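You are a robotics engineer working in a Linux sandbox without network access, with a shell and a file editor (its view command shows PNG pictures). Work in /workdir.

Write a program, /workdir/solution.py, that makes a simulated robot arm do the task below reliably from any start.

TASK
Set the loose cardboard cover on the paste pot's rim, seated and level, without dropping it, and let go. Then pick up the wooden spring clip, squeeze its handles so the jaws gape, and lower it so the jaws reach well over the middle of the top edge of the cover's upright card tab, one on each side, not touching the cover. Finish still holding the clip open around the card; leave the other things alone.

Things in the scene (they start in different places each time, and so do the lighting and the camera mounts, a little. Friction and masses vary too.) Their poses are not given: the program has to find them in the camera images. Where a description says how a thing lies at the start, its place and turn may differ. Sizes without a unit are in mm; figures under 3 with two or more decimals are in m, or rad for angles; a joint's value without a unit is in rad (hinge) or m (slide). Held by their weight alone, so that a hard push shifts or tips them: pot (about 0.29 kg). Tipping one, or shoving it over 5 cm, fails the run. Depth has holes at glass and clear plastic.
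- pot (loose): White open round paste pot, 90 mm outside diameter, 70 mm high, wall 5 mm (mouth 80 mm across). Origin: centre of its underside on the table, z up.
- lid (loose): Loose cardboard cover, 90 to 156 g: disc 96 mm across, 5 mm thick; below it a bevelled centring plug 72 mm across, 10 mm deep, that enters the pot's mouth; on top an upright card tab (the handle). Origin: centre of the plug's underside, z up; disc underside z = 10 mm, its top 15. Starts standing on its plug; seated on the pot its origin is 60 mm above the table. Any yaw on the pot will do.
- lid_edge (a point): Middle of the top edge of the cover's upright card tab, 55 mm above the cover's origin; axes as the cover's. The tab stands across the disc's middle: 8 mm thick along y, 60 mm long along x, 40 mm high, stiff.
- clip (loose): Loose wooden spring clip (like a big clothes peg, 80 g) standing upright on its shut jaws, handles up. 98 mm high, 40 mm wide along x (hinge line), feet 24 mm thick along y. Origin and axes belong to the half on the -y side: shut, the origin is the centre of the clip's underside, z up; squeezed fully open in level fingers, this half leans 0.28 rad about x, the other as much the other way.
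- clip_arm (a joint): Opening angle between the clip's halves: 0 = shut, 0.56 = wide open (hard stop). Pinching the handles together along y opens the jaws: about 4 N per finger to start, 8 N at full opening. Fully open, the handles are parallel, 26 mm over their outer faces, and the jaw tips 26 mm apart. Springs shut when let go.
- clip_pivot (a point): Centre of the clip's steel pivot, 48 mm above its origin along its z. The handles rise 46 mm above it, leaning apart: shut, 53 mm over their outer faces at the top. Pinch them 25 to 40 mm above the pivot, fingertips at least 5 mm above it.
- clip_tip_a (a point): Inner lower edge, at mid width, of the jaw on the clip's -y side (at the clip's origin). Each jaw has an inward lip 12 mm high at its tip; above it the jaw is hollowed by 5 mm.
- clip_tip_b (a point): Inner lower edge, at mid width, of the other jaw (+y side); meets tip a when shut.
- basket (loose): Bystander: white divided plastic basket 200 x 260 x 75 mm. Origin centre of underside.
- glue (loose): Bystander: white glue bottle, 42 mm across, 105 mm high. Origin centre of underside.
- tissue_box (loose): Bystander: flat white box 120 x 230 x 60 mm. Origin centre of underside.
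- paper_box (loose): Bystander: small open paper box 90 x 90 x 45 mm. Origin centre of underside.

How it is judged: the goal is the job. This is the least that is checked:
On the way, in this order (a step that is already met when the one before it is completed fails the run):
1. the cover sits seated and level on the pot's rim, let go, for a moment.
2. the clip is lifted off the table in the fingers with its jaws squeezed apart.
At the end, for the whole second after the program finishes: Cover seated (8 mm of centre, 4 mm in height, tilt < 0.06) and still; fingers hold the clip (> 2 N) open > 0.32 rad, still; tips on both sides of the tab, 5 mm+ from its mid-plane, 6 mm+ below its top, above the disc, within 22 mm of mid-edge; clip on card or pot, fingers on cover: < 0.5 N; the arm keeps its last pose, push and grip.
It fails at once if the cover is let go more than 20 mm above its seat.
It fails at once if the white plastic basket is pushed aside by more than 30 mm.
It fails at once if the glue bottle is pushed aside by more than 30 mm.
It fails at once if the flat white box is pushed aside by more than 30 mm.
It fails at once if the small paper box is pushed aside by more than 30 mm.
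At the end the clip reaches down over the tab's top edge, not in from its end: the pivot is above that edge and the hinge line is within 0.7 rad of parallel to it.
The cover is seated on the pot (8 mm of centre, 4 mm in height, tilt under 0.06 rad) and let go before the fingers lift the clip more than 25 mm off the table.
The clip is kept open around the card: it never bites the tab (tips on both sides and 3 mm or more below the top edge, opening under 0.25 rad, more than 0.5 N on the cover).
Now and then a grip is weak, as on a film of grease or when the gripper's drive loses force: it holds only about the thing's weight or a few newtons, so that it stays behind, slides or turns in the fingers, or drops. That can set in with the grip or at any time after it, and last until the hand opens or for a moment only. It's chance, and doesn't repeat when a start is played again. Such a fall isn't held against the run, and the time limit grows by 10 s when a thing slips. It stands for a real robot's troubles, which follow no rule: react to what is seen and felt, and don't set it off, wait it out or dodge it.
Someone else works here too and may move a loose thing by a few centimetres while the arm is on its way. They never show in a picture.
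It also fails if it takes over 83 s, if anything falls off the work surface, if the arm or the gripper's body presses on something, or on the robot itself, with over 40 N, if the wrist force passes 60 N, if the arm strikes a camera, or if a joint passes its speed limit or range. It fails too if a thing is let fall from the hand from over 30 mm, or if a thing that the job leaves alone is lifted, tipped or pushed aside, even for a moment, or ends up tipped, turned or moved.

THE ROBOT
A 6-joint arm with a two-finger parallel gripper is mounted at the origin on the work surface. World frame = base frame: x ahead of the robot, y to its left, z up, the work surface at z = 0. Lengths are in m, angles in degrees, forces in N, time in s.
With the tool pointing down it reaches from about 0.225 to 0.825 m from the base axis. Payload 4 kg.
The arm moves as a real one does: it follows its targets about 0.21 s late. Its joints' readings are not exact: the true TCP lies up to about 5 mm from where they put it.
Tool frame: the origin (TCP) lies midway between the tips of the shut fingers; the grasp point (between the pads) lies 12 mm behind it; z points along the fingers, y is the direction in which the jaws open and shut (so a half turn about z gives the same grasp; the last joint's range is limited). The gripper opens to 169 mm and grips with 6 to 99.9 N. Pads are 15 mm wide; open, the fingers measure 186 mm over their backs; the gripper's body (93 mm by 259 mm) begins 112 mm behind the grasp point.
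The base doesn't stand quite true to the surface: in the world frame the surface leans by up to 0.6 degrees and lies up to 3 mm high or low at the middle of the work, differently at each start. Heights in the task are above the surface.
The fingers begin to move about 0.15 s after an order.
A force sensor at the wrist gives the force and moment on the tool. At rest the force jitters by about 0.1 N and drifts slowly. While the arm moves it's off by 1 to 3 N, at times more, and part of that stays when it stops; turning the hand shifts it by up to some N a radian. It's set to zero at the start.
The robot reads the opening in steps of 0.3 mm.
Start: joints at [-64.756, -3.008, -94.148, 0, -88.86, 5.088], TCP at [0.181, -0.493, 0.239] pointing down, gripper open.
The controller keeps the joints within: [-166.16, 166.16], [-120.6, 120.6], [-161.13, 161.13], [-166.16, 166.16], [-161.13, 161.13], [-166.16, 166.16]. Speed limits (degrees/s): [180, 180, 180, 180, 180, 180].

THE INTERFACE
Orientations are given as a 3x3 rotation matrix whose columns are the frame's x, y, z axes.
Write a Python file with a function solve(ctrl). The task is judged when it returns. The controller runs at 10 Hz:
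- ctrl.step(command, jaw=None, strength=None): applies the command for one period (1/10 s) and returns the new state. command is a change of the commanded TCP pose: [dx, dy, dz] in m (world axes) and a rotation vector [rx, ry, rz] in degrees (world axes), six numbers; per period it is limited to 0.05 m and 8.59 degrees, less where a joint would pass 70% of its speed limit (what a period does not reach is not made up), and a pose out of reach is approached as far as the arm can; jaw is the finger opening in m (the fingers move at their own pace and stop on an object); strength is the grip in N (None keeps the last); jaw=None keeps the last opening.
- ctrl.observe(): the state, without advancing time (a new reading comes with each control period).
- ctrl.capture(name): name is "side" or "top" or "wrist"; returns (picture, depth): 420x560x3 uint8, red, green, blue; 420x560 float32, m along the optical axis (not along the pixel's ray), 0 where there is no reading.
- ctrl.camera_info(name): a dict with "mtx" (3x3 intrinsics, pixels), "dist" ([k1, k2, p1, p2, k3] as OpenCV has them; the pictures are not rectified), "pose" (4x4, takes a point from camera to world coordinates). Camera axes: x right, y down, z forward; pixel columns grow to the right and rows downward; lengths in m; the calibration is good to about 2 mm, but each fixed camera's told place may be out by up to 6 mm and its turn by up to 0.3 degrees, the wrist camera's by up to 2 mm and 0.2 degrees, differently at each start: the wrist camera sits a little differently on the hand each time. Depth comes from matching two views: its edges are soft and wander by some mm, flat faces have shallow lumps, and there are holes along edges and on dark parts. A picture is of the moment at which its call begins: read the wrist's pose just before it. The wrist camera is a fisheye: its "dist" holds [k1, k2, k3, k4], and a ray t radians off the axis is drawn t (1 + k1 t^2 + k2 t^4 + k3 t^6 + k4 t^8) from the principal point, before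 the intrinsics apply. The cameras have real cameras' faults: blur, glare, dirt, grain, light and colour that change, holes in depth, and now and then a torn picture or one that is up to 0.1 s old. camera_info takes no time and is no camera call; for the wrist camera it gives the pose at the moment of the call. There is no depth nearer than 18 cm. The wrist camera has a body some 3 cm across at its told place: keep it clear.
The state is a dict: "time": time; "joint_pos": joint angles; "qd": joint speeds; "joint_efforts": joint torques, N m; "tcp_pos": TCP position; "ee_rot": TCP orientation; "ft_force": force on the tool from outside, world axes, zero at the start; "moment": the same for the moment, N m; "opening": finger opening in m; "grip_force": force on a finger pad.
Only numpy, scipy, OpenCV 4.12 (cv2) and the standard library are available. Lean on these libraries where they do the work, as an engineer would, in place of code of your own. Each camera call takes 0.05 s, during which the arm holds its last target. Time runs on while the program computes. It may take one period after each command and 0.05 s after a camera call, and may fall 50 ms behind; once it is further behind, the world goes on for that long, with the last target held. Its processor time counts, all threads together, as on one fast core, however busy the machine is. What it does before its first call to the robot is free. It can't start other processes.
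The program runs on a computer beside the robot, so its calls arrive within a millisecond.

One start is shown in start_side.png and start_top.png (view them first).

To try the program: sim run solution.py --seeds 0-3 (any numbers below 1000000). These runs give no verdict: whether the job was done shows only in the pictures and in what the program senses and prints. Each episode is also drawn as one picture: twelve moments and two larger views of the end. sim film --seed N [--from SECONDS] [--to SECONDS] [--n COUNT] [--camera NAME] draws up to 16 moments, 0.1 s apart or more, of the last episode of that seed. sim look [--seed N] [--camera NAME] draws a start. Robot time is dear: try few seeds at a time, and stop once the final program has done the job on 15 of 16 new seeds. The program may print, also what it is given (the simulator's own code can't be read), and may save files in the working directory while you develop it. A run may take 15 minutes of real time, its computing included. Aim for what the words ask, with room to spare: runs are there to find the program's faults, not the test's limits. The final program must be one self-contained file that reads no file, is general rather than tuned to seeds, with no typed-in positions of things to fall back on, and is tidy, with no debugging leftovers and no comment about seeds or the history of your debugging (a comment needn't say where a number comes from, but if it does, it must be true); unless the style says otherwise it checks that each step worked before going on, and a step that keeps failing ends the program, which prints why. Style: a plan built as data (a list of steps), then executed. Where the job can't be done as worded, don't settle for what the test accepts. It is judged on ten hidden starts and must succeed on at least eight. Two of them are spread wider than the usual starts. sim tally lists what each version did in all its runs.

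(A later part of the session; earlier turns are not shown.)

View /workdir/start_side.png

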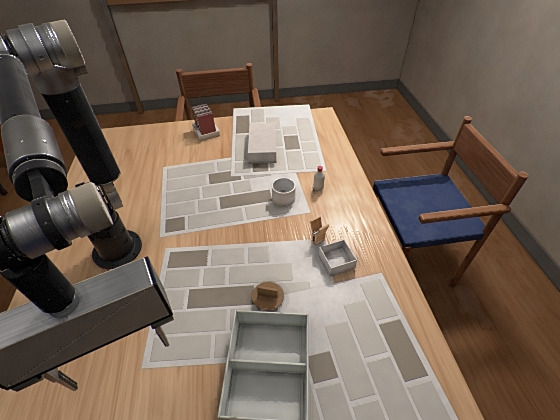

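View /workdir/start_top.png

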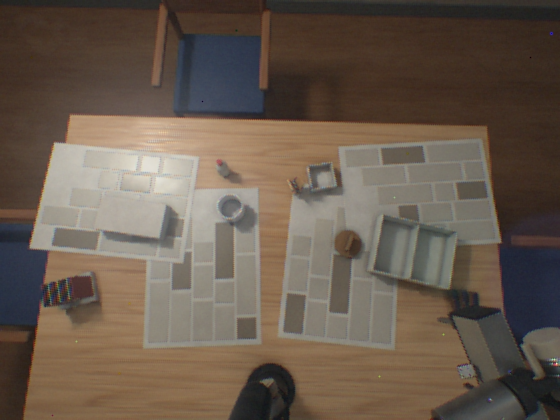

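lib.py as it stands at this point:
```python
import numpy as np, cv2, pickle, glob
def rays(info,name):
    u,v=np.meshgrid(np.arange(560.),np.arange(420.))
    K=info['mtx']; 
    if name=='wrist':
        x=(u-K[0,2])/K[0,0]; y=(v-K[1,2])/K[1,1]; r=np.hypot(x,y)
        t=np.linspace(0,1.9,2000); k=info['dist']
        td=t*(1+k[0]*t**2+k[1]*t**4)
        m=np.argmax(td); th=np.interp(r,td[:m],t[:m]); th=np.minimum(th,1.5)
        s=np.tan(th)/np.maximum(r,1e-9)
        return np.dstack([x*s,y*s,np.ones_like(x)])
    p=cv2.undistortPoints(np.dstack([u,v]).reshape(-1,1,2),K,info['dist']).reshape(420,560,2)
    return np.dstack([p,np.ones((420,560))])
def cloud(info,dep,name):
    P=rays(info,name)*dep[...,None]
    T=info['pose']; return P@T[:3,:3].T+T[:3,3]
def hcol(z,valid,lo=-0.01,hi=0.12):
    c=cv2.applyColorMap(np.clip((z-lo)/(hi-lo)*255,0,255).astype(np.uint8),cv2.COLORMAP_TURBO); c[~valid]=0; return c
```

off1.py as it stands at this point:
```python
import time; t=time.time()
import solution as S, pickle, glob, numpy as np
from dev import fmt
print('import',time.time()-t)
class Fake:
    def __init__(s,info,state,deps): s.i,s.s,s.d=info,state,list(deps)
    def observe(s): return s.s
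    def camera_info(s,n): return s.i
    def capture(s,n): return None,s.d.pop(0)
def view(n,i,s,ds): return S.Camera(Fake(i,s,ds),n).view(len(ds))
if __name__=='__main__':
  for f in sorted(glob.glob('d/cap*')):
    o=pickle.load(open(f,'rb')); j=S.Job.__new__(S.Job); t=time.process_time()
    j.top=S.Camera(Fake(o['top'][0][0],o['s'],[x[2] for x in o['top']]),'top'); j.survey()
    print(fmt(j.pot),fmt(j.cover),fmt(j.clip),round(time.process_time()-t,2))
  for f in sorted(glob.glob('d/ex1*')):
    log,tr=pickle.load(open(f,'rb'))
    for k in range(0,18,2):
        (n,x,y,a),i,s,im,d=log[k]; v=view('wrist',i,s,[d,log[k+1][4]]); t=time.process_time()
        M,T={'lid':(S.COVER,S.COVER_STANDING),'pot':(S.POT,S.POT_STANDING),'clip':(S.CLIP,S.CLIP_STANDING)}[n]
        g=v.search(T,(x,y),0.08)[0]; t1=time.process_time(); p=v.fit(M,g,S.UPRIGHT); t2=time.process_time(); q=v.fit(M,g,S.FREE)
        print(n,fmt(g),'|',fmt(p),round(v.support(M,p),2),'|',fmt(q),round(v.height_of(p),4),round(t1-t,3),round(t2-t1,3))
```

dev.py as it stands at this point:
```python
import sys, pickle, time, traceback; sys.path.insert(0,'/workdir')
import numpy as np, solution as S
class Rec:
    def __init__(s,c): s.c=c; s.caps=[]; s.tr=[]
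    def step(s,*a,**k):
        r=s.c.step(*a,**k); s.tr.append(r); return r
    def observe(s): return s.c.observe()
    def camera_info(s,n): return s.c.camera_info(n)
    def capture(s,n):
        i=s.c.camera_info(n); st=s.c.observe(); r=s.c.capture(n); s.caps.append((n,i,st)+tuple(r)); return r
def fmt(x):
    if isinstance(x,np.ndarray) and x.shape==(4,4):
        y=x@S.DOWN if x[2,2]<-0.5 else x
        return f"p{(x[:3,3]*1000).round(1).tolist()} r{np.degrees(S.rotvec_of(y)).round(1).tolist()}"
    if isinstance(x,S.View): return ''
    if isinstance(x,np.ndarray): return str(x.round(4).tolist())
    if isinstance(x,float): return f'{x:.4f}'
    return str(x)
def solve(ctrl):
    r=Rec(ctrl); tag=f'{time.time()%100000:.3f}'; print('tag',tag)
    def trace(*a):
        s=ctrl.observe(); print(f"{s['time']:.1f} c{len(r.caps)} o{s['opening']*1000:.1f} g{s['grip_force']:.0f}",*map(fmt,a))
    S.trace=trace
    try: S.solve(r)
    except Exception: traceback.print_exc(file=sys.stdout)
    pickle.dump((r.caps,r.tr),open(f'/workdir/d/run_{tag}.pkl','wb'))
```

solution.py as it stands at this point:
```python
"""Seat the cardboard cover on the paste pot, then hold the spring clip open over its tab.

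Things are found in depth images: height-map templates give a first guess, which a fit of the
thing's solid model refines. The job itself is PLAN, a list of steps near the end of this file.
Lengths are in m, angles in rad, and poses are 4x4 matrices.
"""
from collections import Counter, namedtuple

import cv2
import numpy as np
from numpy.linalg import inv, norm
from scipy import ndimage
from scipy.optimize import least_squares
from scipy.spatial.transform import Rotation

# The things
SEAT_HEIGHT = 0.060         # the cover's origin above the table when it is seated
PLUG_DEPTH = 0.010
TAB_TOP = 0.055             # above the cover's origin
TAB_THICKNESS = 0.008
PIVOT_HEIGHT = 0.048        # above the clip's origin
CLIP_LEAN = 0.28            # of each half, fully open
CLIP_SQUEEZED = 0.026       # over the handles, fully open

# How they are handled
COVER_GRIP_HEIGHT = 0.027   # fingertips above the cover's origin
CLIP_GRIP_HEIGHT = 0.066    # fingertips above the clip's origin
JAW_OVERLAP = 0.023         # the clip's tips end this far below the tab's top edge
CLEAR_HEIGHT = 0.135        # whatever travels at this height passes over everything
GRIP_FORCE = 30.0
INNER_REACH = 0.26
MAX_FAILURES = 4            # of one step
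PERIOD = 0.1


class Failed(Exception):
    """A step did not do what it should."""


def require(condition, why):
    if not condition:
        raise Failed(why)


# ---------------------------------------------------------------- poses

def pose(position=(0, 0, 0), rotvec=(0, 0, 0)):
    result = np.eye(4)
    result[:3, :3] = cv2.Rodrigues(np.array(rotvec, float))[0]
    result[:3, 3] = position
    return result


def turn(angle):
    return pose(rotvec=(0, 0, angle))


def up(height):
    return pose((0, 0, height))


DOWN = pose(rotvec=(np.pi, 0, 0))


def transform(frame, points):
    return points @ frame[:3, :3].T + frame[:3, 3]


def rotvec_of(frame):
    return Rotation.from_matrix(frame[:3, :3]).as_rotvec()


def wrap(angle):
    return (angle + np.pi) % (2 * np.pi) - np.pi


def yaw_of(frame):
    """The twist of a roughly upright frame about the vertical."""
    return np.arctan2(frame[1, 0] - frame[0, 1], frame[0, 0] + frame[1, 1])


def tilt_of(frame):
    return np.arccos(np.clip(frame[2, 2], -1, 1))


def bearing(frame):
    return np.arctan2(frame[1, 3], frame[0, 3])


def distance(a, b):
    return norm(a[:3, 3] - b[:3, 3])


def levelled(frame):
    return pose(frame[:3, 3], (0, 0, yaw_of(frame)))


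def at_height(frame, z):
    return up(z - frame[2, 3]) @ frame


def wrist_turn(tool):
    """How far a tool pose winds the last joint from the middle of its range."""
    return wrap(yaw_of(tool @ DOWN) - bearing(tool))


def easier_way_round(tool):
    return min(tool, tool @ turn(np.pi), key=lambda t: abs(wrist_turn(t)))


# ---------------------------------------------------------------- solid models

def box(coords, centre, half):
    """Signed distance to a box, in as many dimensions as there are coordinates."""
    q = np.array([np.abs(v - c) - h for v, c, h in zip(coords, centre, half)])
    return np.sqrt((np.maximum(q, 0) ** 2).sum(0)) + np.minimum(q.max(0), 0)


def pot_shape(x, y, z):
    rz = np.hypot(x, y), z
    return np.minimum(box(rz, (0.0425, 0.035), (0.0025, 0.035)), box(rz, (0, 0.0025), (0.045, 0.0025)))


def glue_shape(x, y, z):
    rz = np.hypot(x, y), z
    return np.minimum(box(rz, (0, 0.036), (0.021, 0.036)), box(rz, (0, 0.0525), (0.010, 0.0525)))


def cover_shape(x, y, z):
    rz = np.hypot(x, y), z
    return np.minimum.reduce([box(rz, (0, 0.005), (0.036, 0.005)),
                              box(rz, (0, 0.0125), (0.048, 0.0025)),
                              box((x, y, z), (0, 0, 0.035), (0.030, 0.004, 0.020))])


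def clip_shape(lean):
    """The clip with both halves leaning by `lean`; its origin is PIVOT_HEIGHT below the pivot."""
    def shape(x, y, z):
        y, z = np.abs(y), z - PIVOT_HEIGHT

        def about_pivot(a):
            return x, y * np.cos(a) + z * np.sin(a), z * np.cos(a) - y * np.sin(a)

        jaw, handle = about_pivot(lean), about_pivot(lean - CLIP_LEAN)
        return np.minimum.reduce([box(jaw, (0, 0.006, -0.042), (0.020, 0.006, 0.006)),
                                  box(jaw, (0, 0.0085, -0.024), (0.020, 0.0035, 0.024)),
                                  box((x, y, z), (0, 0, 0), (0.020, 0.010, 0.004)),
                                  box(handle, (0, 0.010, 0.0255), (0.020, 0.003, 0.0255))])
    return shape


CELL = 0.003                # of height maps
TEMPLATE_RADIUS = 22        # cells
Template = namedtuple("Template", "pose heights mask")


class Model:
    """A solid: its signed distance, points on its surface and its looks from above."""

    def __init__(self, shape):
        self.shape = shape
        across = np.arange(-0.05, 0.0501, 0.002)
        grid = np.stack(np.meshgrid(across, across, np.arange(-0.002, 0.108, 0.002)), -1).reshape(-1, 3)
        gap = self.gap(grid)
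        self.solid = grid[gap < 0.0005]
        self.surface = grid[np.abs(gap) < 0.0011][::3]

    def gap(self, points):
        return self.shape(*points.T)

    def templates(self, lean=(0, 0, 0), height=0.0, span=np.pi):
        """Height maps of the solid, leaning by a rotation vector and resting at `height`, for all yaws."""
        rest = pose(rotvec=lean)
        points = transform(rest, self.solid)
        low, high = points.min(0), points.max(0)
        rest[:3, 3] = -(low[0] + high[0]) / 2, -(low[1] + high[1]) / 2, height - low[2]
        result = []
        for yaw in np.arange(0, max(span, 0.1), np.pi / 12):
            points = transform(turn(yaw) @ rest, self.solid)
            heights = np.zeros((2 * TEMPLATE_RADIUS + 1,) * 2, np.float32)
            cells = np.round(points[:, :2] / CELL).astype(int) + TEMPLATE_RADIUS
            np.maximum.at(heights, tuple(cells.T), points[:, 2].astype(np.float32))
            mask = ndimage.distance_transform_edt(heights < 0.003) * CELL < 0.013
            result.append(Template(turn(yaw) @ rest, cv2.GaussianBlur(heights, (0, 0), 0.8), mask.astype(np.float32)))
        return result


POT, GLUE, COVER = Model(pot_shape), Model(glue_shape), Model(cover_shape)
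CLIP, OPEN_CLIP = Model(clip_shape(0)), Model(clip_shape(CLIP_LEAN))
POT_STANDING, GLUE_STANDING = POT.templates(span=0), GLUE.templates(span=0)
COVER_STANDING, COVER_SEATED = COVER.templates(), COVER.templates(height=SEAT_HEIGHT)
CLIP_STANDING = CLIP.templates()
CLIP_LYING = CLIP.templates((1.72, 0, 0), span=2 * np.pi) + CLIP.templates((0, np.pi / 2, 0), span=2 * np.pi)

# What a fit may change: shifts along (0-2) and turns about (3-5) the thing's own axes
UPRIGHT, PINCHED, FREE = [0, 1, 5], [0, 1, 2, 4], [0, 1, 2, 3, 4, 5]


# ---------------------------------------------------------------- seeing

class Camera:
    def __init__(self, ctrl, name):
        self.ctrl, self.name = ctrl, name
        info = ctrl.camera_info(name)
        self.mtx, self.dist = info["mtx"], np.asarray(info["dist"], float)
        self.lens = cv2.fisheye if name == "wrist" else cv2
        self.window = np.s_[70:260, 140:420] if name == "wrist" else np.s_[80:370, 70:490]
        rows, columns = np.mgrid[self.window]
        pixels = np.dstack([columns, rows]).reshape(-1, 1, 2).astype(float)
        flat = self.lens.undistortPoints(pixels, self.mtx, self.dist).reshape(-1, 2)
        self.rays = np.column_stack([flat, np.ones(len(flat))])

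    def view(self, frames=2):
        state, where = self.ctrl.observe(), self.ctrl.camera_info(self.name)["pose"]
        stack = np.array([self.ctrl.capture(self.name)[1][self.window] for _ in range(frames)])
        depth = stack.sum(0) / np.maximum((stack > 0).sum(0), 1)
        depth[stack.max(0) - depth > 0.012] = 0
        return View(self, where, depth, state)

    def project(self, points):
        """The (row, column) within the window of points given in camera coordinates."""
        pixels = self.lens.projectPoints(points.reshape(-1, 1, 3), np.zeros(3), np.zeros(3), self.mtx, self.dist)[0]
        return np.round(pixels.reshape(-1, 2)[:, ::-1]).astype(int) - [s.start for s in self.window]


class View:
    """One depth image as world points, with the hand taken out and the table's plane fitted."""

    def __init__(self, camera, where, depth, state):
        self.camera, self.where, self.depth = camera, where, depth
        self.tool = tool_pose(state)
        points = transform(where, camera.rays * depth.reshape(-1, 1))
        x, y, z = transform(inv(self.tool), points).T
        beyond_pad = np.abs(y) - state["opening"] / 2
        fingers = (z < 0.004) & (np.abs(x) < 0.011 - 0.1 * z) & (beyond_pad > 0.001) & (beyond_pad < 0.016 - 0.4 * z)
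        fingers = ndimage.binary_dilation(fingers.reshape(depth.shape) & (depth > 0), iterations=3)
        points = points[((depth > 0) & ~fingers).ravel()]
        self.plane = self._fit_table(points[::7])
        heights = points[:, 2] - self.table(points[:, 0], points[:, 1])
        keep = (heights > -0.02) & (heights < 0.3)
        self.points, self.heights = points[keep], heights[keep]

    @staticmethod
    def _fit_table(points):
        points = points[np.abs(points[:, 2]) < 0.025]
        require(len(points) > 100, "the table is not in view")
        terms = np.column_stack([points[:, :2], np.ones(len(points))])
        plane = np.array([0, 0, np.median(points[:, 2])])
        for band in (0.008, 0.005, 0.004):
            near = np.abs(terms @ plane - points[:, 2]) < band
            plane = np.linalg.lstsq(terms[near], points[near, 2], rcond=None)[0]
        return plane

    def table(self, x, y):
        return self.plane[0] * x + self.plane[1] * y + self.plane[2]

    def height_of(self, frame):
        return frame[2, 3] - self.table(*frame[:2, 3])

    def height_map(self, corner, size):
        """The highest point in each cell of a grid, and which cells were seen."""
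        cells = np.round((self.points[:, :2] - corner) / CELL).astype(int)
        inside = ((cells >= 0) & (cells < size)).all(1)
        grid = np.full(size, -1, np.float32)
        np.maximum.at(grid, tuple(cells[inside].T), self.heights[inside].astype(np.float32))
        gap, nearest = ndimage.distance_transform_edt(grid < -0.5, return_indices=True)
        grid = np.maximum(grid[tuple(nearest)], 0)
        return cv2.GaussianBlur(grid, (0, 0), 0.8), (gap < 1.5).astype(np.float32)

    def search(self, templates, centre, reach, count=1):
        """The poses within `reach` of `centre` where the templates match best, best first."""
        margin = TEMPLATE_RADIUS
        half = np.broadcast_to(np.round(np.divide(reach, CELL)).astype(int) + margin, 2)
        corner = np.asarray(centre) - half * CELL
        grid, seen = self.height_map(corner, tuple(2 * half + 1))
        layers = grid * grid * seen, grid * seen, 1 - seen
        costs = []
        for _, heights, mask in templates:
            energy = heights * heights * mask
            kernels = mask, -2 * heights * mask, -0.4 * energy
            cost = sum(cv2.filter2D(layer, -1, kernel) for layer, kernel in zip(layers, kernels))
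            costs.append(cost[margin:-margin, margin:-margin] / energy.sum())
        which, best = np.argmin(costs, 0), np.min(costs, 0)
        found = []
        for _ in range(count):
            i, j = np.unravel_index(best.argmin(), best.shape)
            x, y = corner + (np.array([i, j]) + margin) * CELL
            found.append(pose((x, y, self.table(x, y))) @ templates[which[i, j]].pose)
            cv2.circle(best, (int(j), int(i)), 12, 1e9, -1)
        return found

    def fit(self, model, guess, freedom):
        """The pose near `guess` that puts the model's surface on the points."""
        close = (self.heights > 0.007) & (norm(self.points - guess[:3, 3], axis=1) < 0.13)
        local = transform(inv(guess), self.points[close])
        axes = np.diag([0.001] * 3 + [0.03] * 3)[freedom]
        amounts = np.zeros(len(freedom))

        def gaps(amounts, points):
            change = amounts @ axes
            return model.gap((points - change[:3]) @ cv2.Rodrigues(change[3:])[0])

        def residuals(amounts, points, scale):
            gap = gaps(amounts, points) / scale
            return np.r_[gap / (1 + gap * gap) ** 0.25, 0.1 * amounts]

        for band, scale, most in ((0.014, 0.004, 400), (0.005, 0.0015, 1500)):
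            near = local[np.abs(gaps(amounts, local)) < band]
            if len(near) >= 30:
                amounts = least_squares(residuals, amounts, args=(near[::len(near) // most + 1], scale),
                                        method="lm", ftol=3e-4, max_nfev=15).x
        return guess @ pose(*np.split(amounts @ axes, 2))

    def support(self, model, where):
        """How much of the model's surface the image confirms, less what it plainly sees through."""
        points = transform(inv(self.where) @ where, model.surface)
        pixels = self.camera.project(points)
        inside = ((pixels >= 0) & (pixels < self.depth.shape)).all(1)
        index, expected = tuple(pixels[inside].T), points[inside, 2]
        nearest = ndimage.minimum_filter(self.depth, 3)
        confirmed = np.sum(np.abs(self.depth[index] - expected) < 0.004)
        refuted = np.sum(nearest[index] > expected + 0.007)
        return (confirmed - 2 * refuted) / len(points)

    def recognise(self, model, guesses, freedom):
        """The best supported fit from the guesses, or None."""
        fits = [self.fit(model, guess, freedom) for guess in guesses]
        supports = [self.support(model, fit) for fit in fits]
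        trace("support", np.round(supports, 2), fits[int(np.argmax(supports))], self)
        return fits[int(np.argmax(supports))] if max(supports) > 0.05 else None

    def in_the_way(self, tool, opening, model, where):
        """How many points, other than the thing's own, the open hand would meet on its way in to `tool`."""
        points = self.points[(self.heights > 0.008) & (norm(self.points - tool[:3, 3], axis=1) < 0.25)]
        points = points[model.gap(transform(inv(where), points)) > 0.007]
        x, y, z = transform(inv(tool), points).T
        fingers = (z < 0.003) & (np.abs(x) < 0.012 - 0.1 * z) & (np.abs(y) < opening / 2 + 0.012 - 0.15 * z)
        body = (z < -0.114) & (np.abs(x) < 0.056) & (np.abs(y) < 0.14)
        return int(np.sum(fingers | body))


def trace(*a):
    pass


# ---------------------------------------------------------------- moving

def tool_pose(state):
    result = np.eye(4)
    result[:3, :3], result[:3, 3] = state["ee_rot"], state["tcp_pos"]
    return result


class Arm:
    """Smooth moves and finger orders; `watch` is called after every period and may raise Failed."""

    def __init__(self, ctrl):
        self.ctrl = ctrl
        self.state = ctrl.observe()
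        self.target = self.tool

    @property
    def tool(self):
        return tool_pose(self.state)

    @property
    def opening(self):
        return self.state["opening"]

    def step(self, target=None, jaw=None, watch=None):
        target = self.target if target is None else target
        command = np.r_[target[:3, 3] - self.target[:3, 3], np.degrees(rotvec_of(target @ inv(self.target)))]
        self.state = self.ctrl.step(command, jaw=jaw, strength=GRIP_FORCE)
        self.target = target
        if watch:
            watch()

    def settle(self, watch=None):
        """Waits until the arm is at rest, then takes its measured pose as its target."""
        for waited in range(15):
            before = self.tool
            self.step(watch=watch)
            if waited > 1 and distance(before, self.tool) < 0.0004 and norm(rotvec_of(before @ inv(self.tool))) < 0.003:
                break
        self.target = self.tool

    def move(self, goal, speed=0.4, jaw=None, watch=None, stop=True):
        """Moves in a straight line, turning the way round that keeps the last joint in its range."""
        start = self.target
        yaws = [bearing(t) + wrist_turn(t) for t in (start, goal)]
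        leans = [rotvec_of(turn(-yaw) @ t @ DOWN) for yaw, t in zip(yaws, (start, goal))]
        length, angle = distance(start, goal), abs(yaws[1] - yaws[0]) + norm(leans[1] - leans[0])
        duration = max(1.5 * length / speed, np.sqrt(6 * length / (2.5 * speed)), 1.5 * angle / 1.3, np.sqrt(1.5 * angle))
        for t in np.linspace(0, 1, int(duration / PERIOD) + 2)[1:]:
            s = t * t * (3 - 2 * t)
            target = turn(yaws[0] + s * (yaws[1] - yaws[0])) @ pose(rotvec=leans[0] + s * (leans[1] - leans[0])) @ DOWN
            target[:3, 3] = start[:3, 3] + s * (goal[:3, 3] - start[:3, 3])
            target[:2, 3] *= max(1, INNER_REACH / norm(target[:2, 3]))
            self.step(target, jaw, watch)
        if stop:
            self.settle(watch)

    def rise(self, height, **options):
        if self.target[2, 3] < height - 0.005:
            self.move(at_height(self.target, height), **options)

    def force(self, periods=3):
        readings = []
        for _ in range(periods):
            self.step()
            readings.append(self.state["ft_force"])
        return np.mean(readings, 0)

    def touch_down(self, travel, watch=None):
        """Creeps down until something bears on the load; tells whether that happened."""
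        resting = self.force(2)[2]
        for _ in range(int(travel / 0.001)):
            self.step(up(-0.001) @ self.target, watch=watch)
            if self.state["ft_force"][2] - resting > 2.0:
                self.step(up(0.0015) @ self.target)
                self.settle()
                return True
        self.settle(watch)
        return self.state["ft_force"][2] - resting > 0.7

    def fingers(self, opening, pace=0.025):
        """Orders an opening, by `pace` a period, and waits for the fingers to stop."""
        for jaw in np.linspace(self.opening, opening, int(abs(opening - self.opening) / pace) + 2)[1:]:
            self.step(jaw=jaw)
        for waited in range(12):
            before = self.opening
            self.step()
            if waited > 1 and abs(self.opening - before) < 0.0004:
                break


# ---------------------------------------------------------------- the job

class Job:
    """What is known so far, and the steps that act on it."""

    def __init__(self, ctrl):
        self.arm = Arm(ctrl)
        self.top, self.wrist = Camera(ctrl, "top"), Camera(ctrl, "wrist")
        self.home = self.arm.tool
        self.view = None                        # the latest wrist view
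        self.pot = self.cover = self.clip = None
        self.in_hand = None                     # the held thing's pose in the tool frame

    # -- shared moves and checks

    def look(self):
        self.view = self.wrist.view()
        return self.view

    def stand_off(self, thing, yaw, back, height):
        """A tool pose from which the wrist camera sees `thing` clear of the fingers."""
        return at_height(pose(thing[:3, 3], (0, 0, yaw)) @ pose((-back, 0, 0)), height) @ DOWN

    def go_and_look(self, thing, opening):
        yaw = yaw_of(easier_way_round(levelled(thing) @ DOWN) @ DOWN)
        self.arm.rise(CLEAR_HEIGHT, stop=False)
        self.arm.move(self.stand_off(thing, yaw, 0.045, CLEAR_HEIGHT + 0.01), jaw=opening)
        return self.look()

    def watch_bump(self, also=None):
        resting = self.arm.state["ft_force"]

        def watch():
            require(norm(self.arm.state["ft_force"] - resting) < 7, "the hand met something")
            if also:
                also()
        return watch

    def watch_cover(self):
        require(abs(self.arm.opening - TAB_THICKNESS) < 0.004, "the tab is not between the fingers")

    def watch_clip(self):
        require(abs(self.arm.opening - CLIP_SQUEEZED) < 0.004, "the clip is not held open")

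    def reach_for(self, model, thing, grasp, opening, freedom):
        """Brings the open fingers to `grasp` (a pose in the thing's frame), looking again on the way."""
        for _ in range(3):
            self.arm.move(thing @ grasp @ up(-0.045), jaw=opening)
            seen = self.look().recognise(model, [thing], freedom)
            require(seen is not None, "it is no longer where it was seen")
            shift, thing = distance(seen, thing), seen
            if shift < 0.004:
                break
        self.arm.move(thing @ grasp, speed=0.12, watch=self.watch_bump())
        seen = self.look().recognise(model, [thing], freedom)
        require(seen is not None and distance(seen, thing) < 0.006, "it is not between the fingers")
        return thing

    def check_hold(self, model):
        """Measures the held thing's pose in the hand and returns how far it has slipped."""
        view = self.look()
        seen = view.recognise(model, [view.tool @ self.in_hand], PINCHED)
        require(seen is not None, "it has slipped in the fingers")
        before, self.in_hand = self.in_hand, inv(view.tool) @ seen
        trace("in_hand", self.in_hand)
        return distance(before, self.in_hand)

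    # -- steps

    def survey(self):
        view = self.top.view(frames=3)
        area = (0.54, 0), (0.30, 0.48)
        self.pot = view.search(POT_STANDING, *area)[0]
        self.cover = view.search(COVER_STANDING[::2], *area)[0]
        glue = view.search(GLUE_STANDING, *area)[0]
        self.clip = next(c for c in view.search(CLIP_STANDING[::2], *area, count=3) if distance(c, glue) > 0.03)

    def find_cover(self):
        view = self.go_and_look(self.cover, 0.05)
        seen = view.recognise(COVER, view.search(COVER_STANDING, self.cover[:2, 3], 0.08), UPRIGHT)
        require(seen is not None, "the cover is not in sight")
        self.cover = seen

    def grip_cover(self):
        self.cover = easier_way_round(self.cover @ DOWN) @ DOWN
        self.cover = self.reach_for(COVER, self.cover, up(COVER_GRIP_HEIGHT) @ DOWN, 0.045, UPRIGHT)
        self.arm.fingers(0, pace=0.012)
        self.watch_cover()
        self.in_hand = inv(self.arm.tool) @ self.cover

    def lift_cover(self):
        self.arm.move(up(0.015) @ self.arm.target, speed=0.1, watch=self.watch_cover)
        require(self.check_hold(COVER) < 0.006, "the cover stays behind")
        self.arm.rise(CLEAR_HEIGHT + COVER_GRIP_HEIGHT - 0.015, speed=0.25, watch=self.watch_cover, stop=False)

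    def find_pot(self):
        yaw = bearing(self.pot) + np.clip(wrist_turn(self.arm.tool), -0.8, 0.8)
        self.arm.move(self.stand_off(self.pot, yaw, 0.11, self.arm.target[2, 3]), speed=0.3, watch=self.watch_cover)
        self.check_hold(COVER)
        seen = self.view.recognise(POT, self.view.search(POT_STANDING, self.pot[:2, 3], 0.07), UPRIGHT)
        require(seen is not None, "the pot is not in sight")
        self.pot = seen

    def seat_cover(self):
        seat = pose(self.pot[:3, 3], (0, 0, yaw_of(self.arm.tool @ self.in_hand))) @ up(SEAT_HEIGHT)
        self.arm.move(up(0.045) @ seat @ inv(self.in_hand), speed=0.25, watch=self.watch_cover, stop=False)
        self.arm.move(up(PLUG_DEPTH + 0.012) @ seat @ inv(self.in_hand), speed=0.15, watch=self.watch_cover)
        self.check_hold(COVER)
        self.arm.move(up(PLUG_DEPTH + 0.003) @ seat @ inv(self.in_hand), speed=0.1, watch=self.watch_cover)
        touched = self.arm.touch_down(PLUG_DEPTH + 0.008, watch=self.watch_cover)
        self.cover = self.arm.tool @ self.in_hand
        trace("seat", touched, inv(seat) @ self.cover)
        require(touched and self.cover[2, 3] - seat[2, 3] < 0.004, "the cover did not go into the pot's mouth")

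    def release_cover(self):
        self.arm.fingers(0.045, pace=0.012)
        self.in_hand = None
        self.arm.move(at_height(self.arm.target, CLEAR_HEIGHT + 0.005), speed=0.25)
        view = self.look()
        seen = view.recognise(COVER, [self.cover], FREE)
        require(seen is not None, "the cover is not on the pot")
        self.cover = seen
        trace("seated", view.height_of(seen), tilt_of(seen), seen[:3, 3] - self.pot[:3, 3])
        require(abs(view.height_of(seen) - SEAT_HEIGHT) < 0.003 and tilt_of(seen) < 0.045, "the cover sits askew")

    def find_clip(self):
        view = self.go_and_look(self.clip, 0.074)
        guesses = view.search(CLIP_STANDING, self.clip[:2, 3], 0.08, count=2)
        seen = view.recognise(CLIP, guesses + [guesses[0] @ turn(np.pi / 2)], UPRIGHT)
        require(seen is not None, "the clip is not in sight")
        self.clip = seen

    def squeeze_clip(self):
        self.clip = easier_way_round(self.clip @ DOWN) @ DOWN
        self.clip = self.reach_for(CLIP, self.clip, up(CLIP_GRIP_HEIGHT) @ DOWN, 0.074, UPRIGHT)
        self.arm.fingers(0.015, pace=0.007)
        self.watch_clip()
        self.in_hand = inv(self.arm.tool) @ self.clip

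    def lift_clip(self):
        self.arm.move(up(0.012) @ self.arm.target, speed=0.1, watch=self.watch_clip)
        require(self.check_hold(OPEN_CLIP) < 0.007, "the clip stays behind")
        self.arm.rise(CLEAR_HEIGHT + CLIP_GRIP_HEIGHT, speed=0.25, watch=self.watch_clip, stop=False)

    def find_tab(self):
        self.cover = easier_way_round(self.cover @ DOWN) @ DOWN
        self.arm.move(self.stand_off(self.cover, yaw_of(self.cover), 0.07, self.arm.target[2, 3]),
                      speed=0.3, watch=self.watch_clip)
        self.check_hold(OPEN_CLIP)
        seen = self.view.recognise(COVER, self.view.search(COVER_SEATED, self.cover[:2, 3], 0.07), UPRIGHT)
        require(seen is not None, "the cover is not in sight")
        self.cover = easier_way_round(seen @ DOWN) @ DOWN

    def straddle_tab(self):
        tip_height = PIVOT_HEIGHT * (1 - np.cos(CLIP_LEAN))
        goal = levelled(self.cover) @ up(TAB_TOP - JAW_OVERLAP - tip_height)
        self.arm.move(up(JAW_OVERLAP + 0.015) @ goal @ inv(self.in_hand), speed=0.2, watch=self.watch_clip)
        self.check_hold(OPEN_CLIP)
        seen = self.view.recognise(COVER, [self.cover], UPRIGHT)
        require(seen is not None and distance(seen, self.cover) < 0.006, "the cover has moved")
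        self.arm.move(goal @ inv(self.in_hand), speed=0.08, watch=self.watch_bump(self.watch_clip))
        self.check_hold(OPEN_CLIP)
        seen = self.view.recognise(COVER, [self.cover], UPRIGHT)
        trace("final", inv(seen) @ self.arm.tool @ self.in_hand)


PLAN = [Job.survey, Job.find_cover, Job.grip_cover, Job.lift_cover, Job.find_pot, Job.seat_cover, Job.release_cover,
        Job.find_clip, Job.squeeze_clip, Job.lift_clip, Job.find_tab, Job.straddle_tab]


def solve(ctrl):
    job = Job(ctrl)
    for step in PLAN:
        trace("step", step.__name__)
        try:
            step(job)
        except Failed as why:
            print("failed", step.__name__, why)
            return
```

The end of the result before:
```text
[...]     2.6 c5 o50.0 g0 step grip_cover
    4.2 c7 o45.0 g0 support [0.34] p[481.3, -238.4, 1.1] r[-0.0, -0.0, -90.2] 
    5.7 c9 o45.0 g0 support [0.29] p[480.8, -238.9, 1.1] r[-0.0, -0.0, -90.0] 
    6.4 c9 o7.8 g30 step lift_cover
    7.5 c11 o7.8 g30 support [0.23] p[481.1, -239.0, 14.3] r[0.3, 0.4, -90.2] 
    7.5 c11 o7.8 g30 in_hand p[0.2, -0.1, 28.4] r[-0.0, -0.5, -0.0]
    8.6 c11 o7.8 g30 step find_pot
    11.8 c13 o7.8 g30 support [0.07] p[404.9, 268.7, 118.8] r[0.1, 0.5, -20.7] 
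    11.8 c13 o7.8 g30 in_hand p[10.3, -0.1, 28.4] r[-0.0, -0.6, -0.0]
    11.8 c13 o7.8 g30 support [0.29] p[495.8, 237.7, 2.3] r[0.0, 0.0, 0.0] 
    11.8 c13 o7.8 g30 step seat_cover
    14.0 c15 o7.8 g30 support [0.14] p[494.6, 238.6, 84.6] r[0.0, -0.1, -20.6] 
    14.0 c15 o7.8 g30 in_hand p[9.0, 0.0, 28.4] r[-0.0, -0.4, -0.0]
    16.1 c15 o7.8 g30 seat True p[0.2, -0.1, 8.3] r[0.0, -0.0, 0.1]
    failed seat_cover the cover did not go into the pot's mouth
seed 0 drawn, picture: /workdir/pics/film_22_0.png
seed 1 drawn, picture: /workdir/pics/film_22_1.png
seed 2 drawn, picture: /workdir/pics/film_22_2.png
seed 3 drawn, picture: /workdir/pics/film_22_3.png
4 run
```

```bash
cd /workdir; cat > v3.py <<'E'
from lib import *
import sys
t=[]
for a in sys.argv[1:]:
    tag,ks=a.split(':'); caps,tr=pickle.load(open(f'd/run_{tag}.pkl','rb'))
    for k in ks.split(','):
        n,i,s,im,d=caps[int(k)-1]
        P=cloud(i,d,n); sl=np.s_[140:260,210:350] if n=='wrist' else np.s_[150:270,210:350]
        x=np.hstack([im[...,::-1][sl],hcol(P[...,2],d>0,hi=max(0.12,s['tcp_pos'][2]+0.04))[sl]])
        x=cv2.resize(x,None,fx=2.4,fy=2.4,interpolation=cv2.INTER_NEAREST); cv2.putText(x,f"{tag} c{k} t{s['time']:.1f}",(5,15),0,0.5,(0,0,255)); t.append(x)
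while len(t)%3: t.append(t[0]*0)
cv2.imwrite('m.png',np.vstack([np.hstack(t[i:i+3]) for i in range(0,len(t),3)]))
E
python3 v3.py 13981.357:9,11,13,23,25,27,29 13981.093:13 13981.145:13,15 13981.149:13,15
```

View /workdir/m.png

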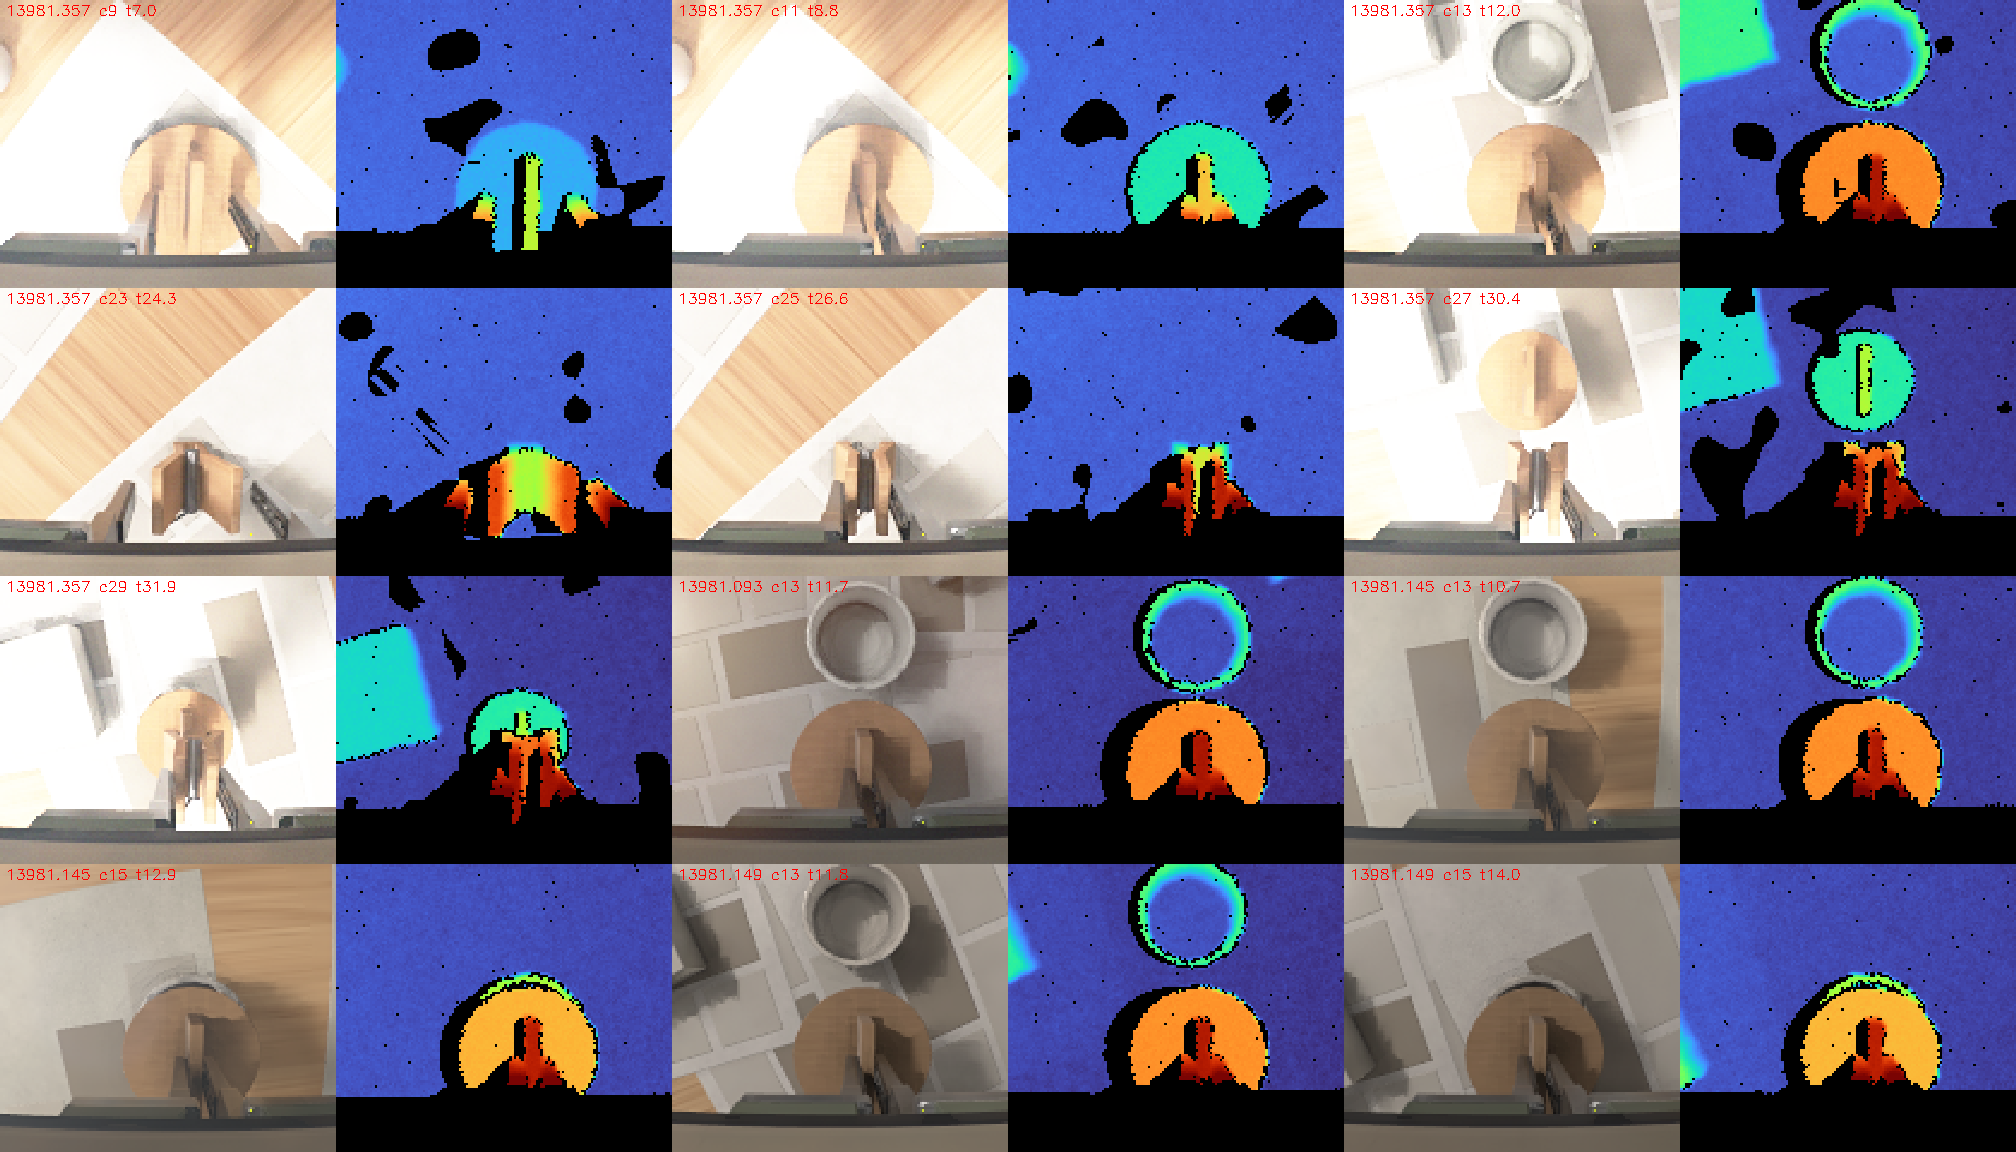

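```bash
cd /workdir; python3 - <<'E'
s=open('solution.py').read()
s=s.replace('''        self.surface = grid[np.abs(gap) < 0.0011][::3]
''','''        skin = grid[np.abs(gap) < 0.0011][::3]
        normals = np.column_stack([self.gap(skin + d) - self.gap(skin - d) for d in np.eye(3) * 1e-4]) / 2e-4
        self.surface = skin - normals * self.gap(skin)[:, None]
''')
s=s.replace('''        return np.round(pixels.reshape(-1, 2)[:, ::-1]).astype(int) - [s.start for s in self.window]''','''        return pixels.reshape(-1, 2)[:, ::-1] - [s.start for s in self.window]''')
a=s.index("        points = points[((depth > 0) & ~fingers)"); b=s.index("    @staticmethod\n    def _fit_table")
s=s[:a]+'''        self.plane = self._fit_table(points[depth.ravel() > 0][::7])
        self.relief = (points[:, 2] - self.table(points[:, 0], points[:, 1])).reshape(depth.shape)
        keep = (depth > 0) & ~fingers & (self.relief > -0.02) & (self.relief < 0.3)
        self.points, self.heights = points[keep.ravel()], self.relief[keep]

    def ignore(self, model, where):
        """Takes a thing's points out of later searches and fits."""
        keep = model.gap(transform(inv(where), self.points)) > 0.008
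        self.points, self.heights = self.points[keep], self.heights[keep]

'''+s[b:]
a=s.index("    def fit("); b=s.index("    def recognise(")
s=s[:a]+'''    def background_distance(self, height):
        """How many pixels each pixel lies within the region where the camera sees down below `height`."""
        holes = self.depth == 0
        background = ~holes & (self.relief < height)
        background |= holes & ndimage.binary_dilation(background)
        inside, outside = (cv2.distanceTransform(m.astype(np.uint8), cv2.DIST_L2, 5) for m in (background, ~background))
        return np.where(background, inside - 0.5, 0.5 - outside)

    def fit(self, model, guess, freedom):
        """The pose near `guess` that puts the model's surface on the points and its outline off the background."""
        close = (self.heights > 0.007) & (norm(self.points - guess[:3, 3], axis=1) < 0.13)
        points = self.points[close]
        lowest = transform(guess, model.surface)[:, 2].min() - self.table(*guess[:2, 3])
        background = self.background_distance(max(0.007, lowest - 0.008))
        to_camera = inv(self.where)
        pixel = distance(self.where, guess) / self.camera.mtx[0, 0]
        axes = np.diag([0.001] * 3 + [0.03] * 3)[freedom]

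        def placed(amounts):
            change = amounts @ axes
            return guess @ pose(change[:3], change[3:])

        def overhang(where, surface):
            pixels = self.camera.project(transform(to_camera @ where, surface))
            return pixel * ndimage.map_coordinates(background, pixels.T, order=1, mode="nearest")

        def residuals(amounts, near, outline, scale):
            where = placed(amounts)
            gaps = np.r_[model.gap(transform(inv(where), near)), np.maximum(overhang(where, outline), 0)] / scale
            return np.r_[gaps / (1 + gaps * gaps) ** 0.25, 0.1 * amounts]

        amounts = np.zeros(len(freedom))
        for band, scale, share in ((0.014, 0.004, 3), (0.005, 0.0015, 1)):
            near = points[np.abs(model.gap(transform(inv(placed(amounts)), points))) < band][::share]
            surface = model.surface[::2 * share]
            outline = np.vstack([surface[:1], surface[overhang(placed(amounts), surface) > -band]])
            if len(near) >= 20:
                amounts = least_squares(residuals, amounts, args=(near, outline, scale),
                                        method="lm", ftol=3e-4, max_nfev=12).x
        return placed(amounts)

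    def support(self, model, where):
        """How much of the model's surface the image confirms, less what it plainly sees through."""
        points = transform(inv(self.where) @ where, model.surface)
        pixels = np.round(self.camera.project(points)).astype(int)
        inside = ((pixels >= 0) & (pixels < self.depth.shape)).all(1)
        index, expected = tuple(pixels[inside].T), points[inside, 2]
        nearest = ndimage.minimum_filter(self.depth, 3)
        confirmed = np.sum(np.abs(self.depth[index] - expected) < 0.004)
        refuted = np.sum(nearest[index] > expected + 0.007)
        return (confirmed - 2 * refuted) / len(points)

'''+s[b:]
s=s.replace('''        trace("in_hand", self.in_hand)
''','''        view.ignore(model, seen)
        trace("in_hand", self.in_hand)
''')
open('solution.py','w').write(s)
E
python3 off1.py | tail -18
cat > off2.py <<'E'
from off1 import *
from numpy.linalg import inv
def V(tag,k):
    caps,tr=pickle.load(open(f'd/run_{tag}.pkl','rb')); n,i,s,im,d=caps[k-2]; return view(n,i,s,[d,caps[k-1][4]])
if __name__=='__main__':
  for tag,ks in (('13981.357',(11,13,15)),('13981.093',(11,13)),('13981.145',(11,13,15)),('13981.149',(11,13,15))):
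    for k in ks:
        v=V(tag,k); o=[]
        for dx in (-0.005,0,0.005):
            t=time.process_time(); p=v.fit(S.COVER,v.tool@S.DOWN@S.pose((dx,0,-0.027)),S.PINCHED); o.append(fmt(inv(v.tool)@p))
        print(tag,k,o,round(v.support(S.COVER,p),2),round(time.process_time()-t,3))
        if k==13:
            v.ignore(S.COVER,p); c=(v.tool@S.pose((0.11,0,0)))[:2,3]; q=v.fit(S.POT,v.search(S.POT_STANDING,c,0.07)[0],S.UPRIGHT); print('  pot',fmt(q),v.support(S.POT,q))
  for k in (25,27,29):
    v=V('13981.357',k)
    for g in (S.pose((0,0,-0.066)),S.pose((0.005,0,-0.072)),S.pose((0,0,-0.066),(0,0.1,0))):
        p=v.fit(S.OPEN_CLIP,v.tool@S.DOWN@g,S.PINCHED); print(k,fmt(inv(v.tool)@p),v.support(S.OPEN_CLIP,p))
  v.ignore(S.OPEN_CLIP,p); q=v.fit(S.COVER,S.pose((.4195,.2748,.0659),(0,0,-0.228)),S.UPRIGHT); print(fmt(q),v.support(S.COVER,q))
  import cv2
  def sc(a,b,m,W=660,s=5000,o=(330,560)):
    im=np.full((W,W,3),255,np.uint8)
    for x,y in zip(*m): cv2.circle(im,(int(o[0]+x*s),int(o[1]-y*s)),1,(150,220,150),-1)
    for x,y in zip(a,b): cv2.circle(im,(int(o[0]+x*s),int(o[1]-y*s)),2,(200,0,0),-1)
    return im
  v=V('13981.357',27); p=v.fit(S.OPEN_CLIP,v.tool@S.DOWN@S.up(-0.068),S.PINCHED); Q=S.transform(inv(p),v.points); Q=Q[(np.hypot(Q[:,0],Q[:,1])<0.05)&(Q[:,2]>-0.02)]; M=S.OPEN_CLIP.surface
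  cv2.imwrite('m.png',np.hstack([sc(Q[:,1],Q[:,2],(M[:,1],M[:,2])),sc(Q[:,0],Q[:,2],(M[:,0],M[:,2]))]))
E
python3 off2.py
```

View /workdir/m.png

```text
lid p[555.0, 135.0, 5.1] r[0.0, 0.0, 135.0] | p[556.7, 134.1, 5.1] r[0.0, 0.0, 134.4] 0.44 | p[557.1, 134.4, 4.6] r[0.2, -1.0, 134.6] 0.0 0.042 0.041
lid p[558.0, 135.0, 5.3] r[0.0, 0.0, 135.0] | p[557.0, 133.2, 5.3] r[0.0, 0.0, 133.4] 0.41 | p[557.1, 133.5, 4.9] r[0.3, -0.8, 133.2] 0.0 0.039 0.033
lid p[555.0, 135.0, 5.1] r[0.0, 0.0, 135.0] | p[557.0, 133.3, 5.1] r[0.0, 0.0, 132.9] 0.44 | p[557.2, 133.6, 4.5] r[0.5, -0.8, 132.4] 0.0 0.033 0.018
pot p[417.0, 273.0, 5.8] r[0.0, 0.0, 0.0] | p[417.7, 274.6, 5.8] r[0.0, 0.0, -0.8] 0.29 | p[417.9, 273.2, 8.3] r[-1.9, -0.2, -0.2] -0.0 0.005 0.031
pot p[417.0, 273.0, 6.1] r[0.0, 0.0, 0.0] | p[418.5, 274.2, 6.1] r[0.0, 0.0, 0.0] 0.32 | p[417.7, 273.6, 6.5] r[-0.7, 1.0, 0.0] -0.0 0.008 0.043
pot p[417.0, 276.0, 6.4] r[0.0, 0.0, 0.0] | p[418.0, 274.7, 6.4] r[0.0, 0.0, -1.2] 0.31 | p[417.8, 275.9, 5.0] r[1.8, 0.5, -1.0] 0.0 0.005 0.045
clip p[486.0, -102.0, 4.0] r[0.0, 0.0, 135.0] | p[484.5, -91.8, 4.0] r[0.0, 0.0, 134.7] -0.2 | p[488.5, -96.9, 6.0] r[-9.5, 5.0, 134.6] -0.0001 0.043 0.034
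clip p[489.0, -102.0, 4.1] r[0.0, 0.0, 135.0] | p[483.6, -90.9, 4.1] r[0.0, 0.0, 134.6] -0.21 | p[489.5, -98.9, 6.4] r[-10.5, 6.1, 133.7] -0.0001 0.034 0.038
clip p[477.0, -84.0, 4.8] r[0.0, 0.0, 45.0] | p[478.0, -85.3, 4.8] r[0.0, 0.0, 45.1] 0.17 | p[478.6, -85.2, 4.9] r[-0.0, -0.6, 44.9] 0.0 0.033 0.013
lid p[513.0, -114.0, -0.2] r[0.0, 0.0, 60.0] | p[512.4, -113.6, -0.2] r[0.0, 0.0, 56.2] 0.42 | p[512.3, -113.1, -0.6] r[0.5, 0.2, 56.1] -0.0 0.042 0.016
lid p[513.0, -114.0, 0.3] r[0.0, 0.0, 60.0] | p[511.9, -114.4, 0.3] r[0.0, 0.0, 56.5] 0.4 | p[511.8, -114.0, 0.0] r[0.4, 0.2, 56.5] -0.0 0.04 0.03
lid p[513.0, -114.0, 0.5] r[0.0, 0.0, 60.0] | p[512.8, -113.5, 0.5] r[0.0, 0.0, 57.7] 0.41 | p[512.5, -113.3, 0.2] r[0.5, 0.4, 57.9] -0.0 0.044 0.026
pot p[444.0, 330.0, 0.1] r[0.0, 0.0, 0.0] | p[445.2, 331.5, 0.1] r[0.0, 0.0, 0.3] 0.29 | p[444.5, 330.3, 4.9] r[-1.4, 0.9, 0.2] -0.0 0.007 0.032
pot p[444.0, 333.0, 0.6] r[0.0, 0.0, 0.0] | p[445.5, 331.9, 0.6] r[0.0, 0.0, -0.8] 0.29 | p[444.4, 332.6, 2.1] r[1.7, 1.6, -0.7] 0.0 0.007 0.054
pot p[447.0, 333.0, 0.7] r[0.0, 0.0, 0.0] | p[446.1, 331.8, 0.7] r[0.0, 0.0, -0.0] 0.33 | p[446.6, 332.8, 0.7] r[1.3, -0.6, 0.0] 0.0 0.008 0.055
clip p[699.0, 156.0, -2.7] r[0.0, 0.0, 105.0] | p[699.7, 155.1, -2.7] r[0.0, 0.0, 105.1] -0.33 | p[699.6, 155.2, -1.9] r[1.7, 1.3, 104.2] 0.0 0.033 0.016
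clip p[699.0, 156.0, -2.3] r[0.0, 0.0, 105.0] | p[699.1, 155.7, -2.3] r[0.0, 0.0, 105.0] -0.26 | p[699.7, 154.3, 1.1] r[-1.0, 0.8, 105.0] 0.0 0.046 0.016
clip p[705.0, 153.0, -2.5] r[0.0, 0.0, 135.0] | p[706.6, 155.4, -2.5] r[0.0, 0.0, 134.9] -0.25 | p[705.4, 153.7, -1.1] r[0.5, 0.6, 135.8] 0.0 0.039 0.039
import 0.4709916114807129
13981.357 11 ['p[0.6, 0.1, 26.8] r[-0.0, -0.5, 0.0]', 'p[0.6, 0.2, 26.8] r[-0.0, -0.5, -0.0]', 'p[0.8, 0.1, 26.8] r[-0.0, -0.5, 0.0]'] 0.25 0.036
13981.357 13 ['p[-0.0, -1.2, 26.7] r[-0.0, -0.5, 0.0]', 'p[-0.0, -1.2, 26.7] r[-0.0, -0.5, 0.0]', 'p[0.1, -0.6, 26.7] r[-0.0, -0.6, -0.0]'] 0.23 0.03
  pot p[417.5, 275.7, 6.0] r[0.0, 0.0, 0.1] 0.3175618073316283
13981.357 15 ['p[0.6, 0.5, 26.7] r[-0.0, -0.5, 0.0]', 'p[0.6, 0.3, 26.7] r[-0.0, -0.5, 0.0]', 'p[0.6, 0.3, 26.7] r[-0.0, -0.5, 0.0]'] 0.24 0.026
13981.093 11 ['p[0.1, -1.4, 26.5] r[-0.0, -0.1, 0.0]', 'p[0.0, -1.4, 26.5] r[-0.0, -0.2, 0.0]', 'p[0.1, -1.4, 26.5] r[-0.0, -0.1, 0.0]'] 0.25 0.029
13981.093 13 ['p[0.4, -1.6, 26.5] r[-0.0, 0.0, 0.0]', 'p[0.4, -1.5, 26.5] r[-0.0, -0.0, -0.0]', 'p[0.4, -1.6, 26.5] r[-0.0, -0.0, -0.0]'] 0.24 0.026
  pot p[446.7, 331.7, 1.2] r[0.0, 0.0, -0.1] 0.31692242114237
13981.145 11 ['p[1.4, 0.5, 27.9] r[-0.0, 0.1, 0.0]', 'p[1.5, 0.5, 27.9] r[-0.0, 0.1, 0.0]', 'p[1.5, 0.4, 27.9] r[-0.0, 0.1, 0.0]'] 0.25 0.031
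13981.145 13 ['p[1.2, 0.4, 27.9] r[-0.0, 0.1, -0.0]', 'p[1.4, 0.4, 27.9] r[-0.0, 0.1, 0.0]', 'p[1.4, 0.5, 27.9] r[-0.0, 0.1, -0.0]'] 0.24 0.028
  pot p[547.8, 95.8, 4.1] r[0.0, 0.0, 0.5] 0.29987212276214836
13981.145 15 ['p[1.4, 0.6, 28.0] r[-0.0, 0.2, -0.0]', 'p[1.4, 0.5, 28.0] r[-0.0, 0.2, 0.0]', 'p[1.4, 0.5, 28.0] r[-0.0, 0.2, 0.0]'] 0.24 0.024
13981.149 11 ['p[0.1, -0.2, 28.4] r[-0.0, -0.5, 0.0]', 'p[0.2, -0.2, 28.4] r[-0.0, -0.5, -0.0]', 'p[0.3, -0.1, 28.4] r[-0.0, -0.5, 0.0]'] 0.23 0.029
13981.149 13 ['p[0.0, -0.5, 28.3] r[-0.0, -0.5, -0.0]', 'p[0.2, -0.1, 28.3] r[-0.0, -0.5, -0.0]', 'p[0.4, -0.0, 28.3] r[-0.0, -0.5, -0.0]'] 0.23 0.025
  pot p[496.9, 236.8, 2.4] r[0.0, 0.0, -0.0] 0.2728047740835465
13981.149 15 ['p[0.3, -0.3, 28.4] r[-0.0, -0.3, 0.0]', 'p[0.3, -0.3, 28.4] r[-0.0, -0.3, 0.0]', 'p[0.3, -0.2, 28.4] r[-0.0, -0.3, -0.0]'] 0.23 0.027
25 p[0.8, 1.4, 69.5] r[-0.0, 0.3, -0.0] 0.06346623270951994
25 p[0.9, 1.5, 69.5] r[-0.0, 0.5, -0.0] 0.06224572823433686
25 p[0.9, 1.4, 69.5] r[-0.0, 0.4, -0.0] 0.06305939788445891
27 p[1.3, 1.1, 69.5] r[-0.0, 0.9, 0.0] 0.06672091131000814
27 p[1.4, 1.3, 69.5] r[-0.0, 1.0, -0.0] 0.06509357200976404
27 p[1.3, 1.2, 69.5] r[-0.0, 0.8, -0.0] 0.06590724165988608
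29 p[1.1, 1.1, 69.5] r[-0.0, 0.9, 0.0] 0.05817737998372661
29 p[1.0, 1.1, 69.5] r[-0.0, 0.8, -0.0] 0.061025223759153785
29 p[1.1, 1.1, 69.5] r[-0.0, 0.8, 0.0] 0.05777054515866558
p[416.6, 276.6, 65.9] r[0.0, 0.0, -14.0] 0.15829986613119143
```

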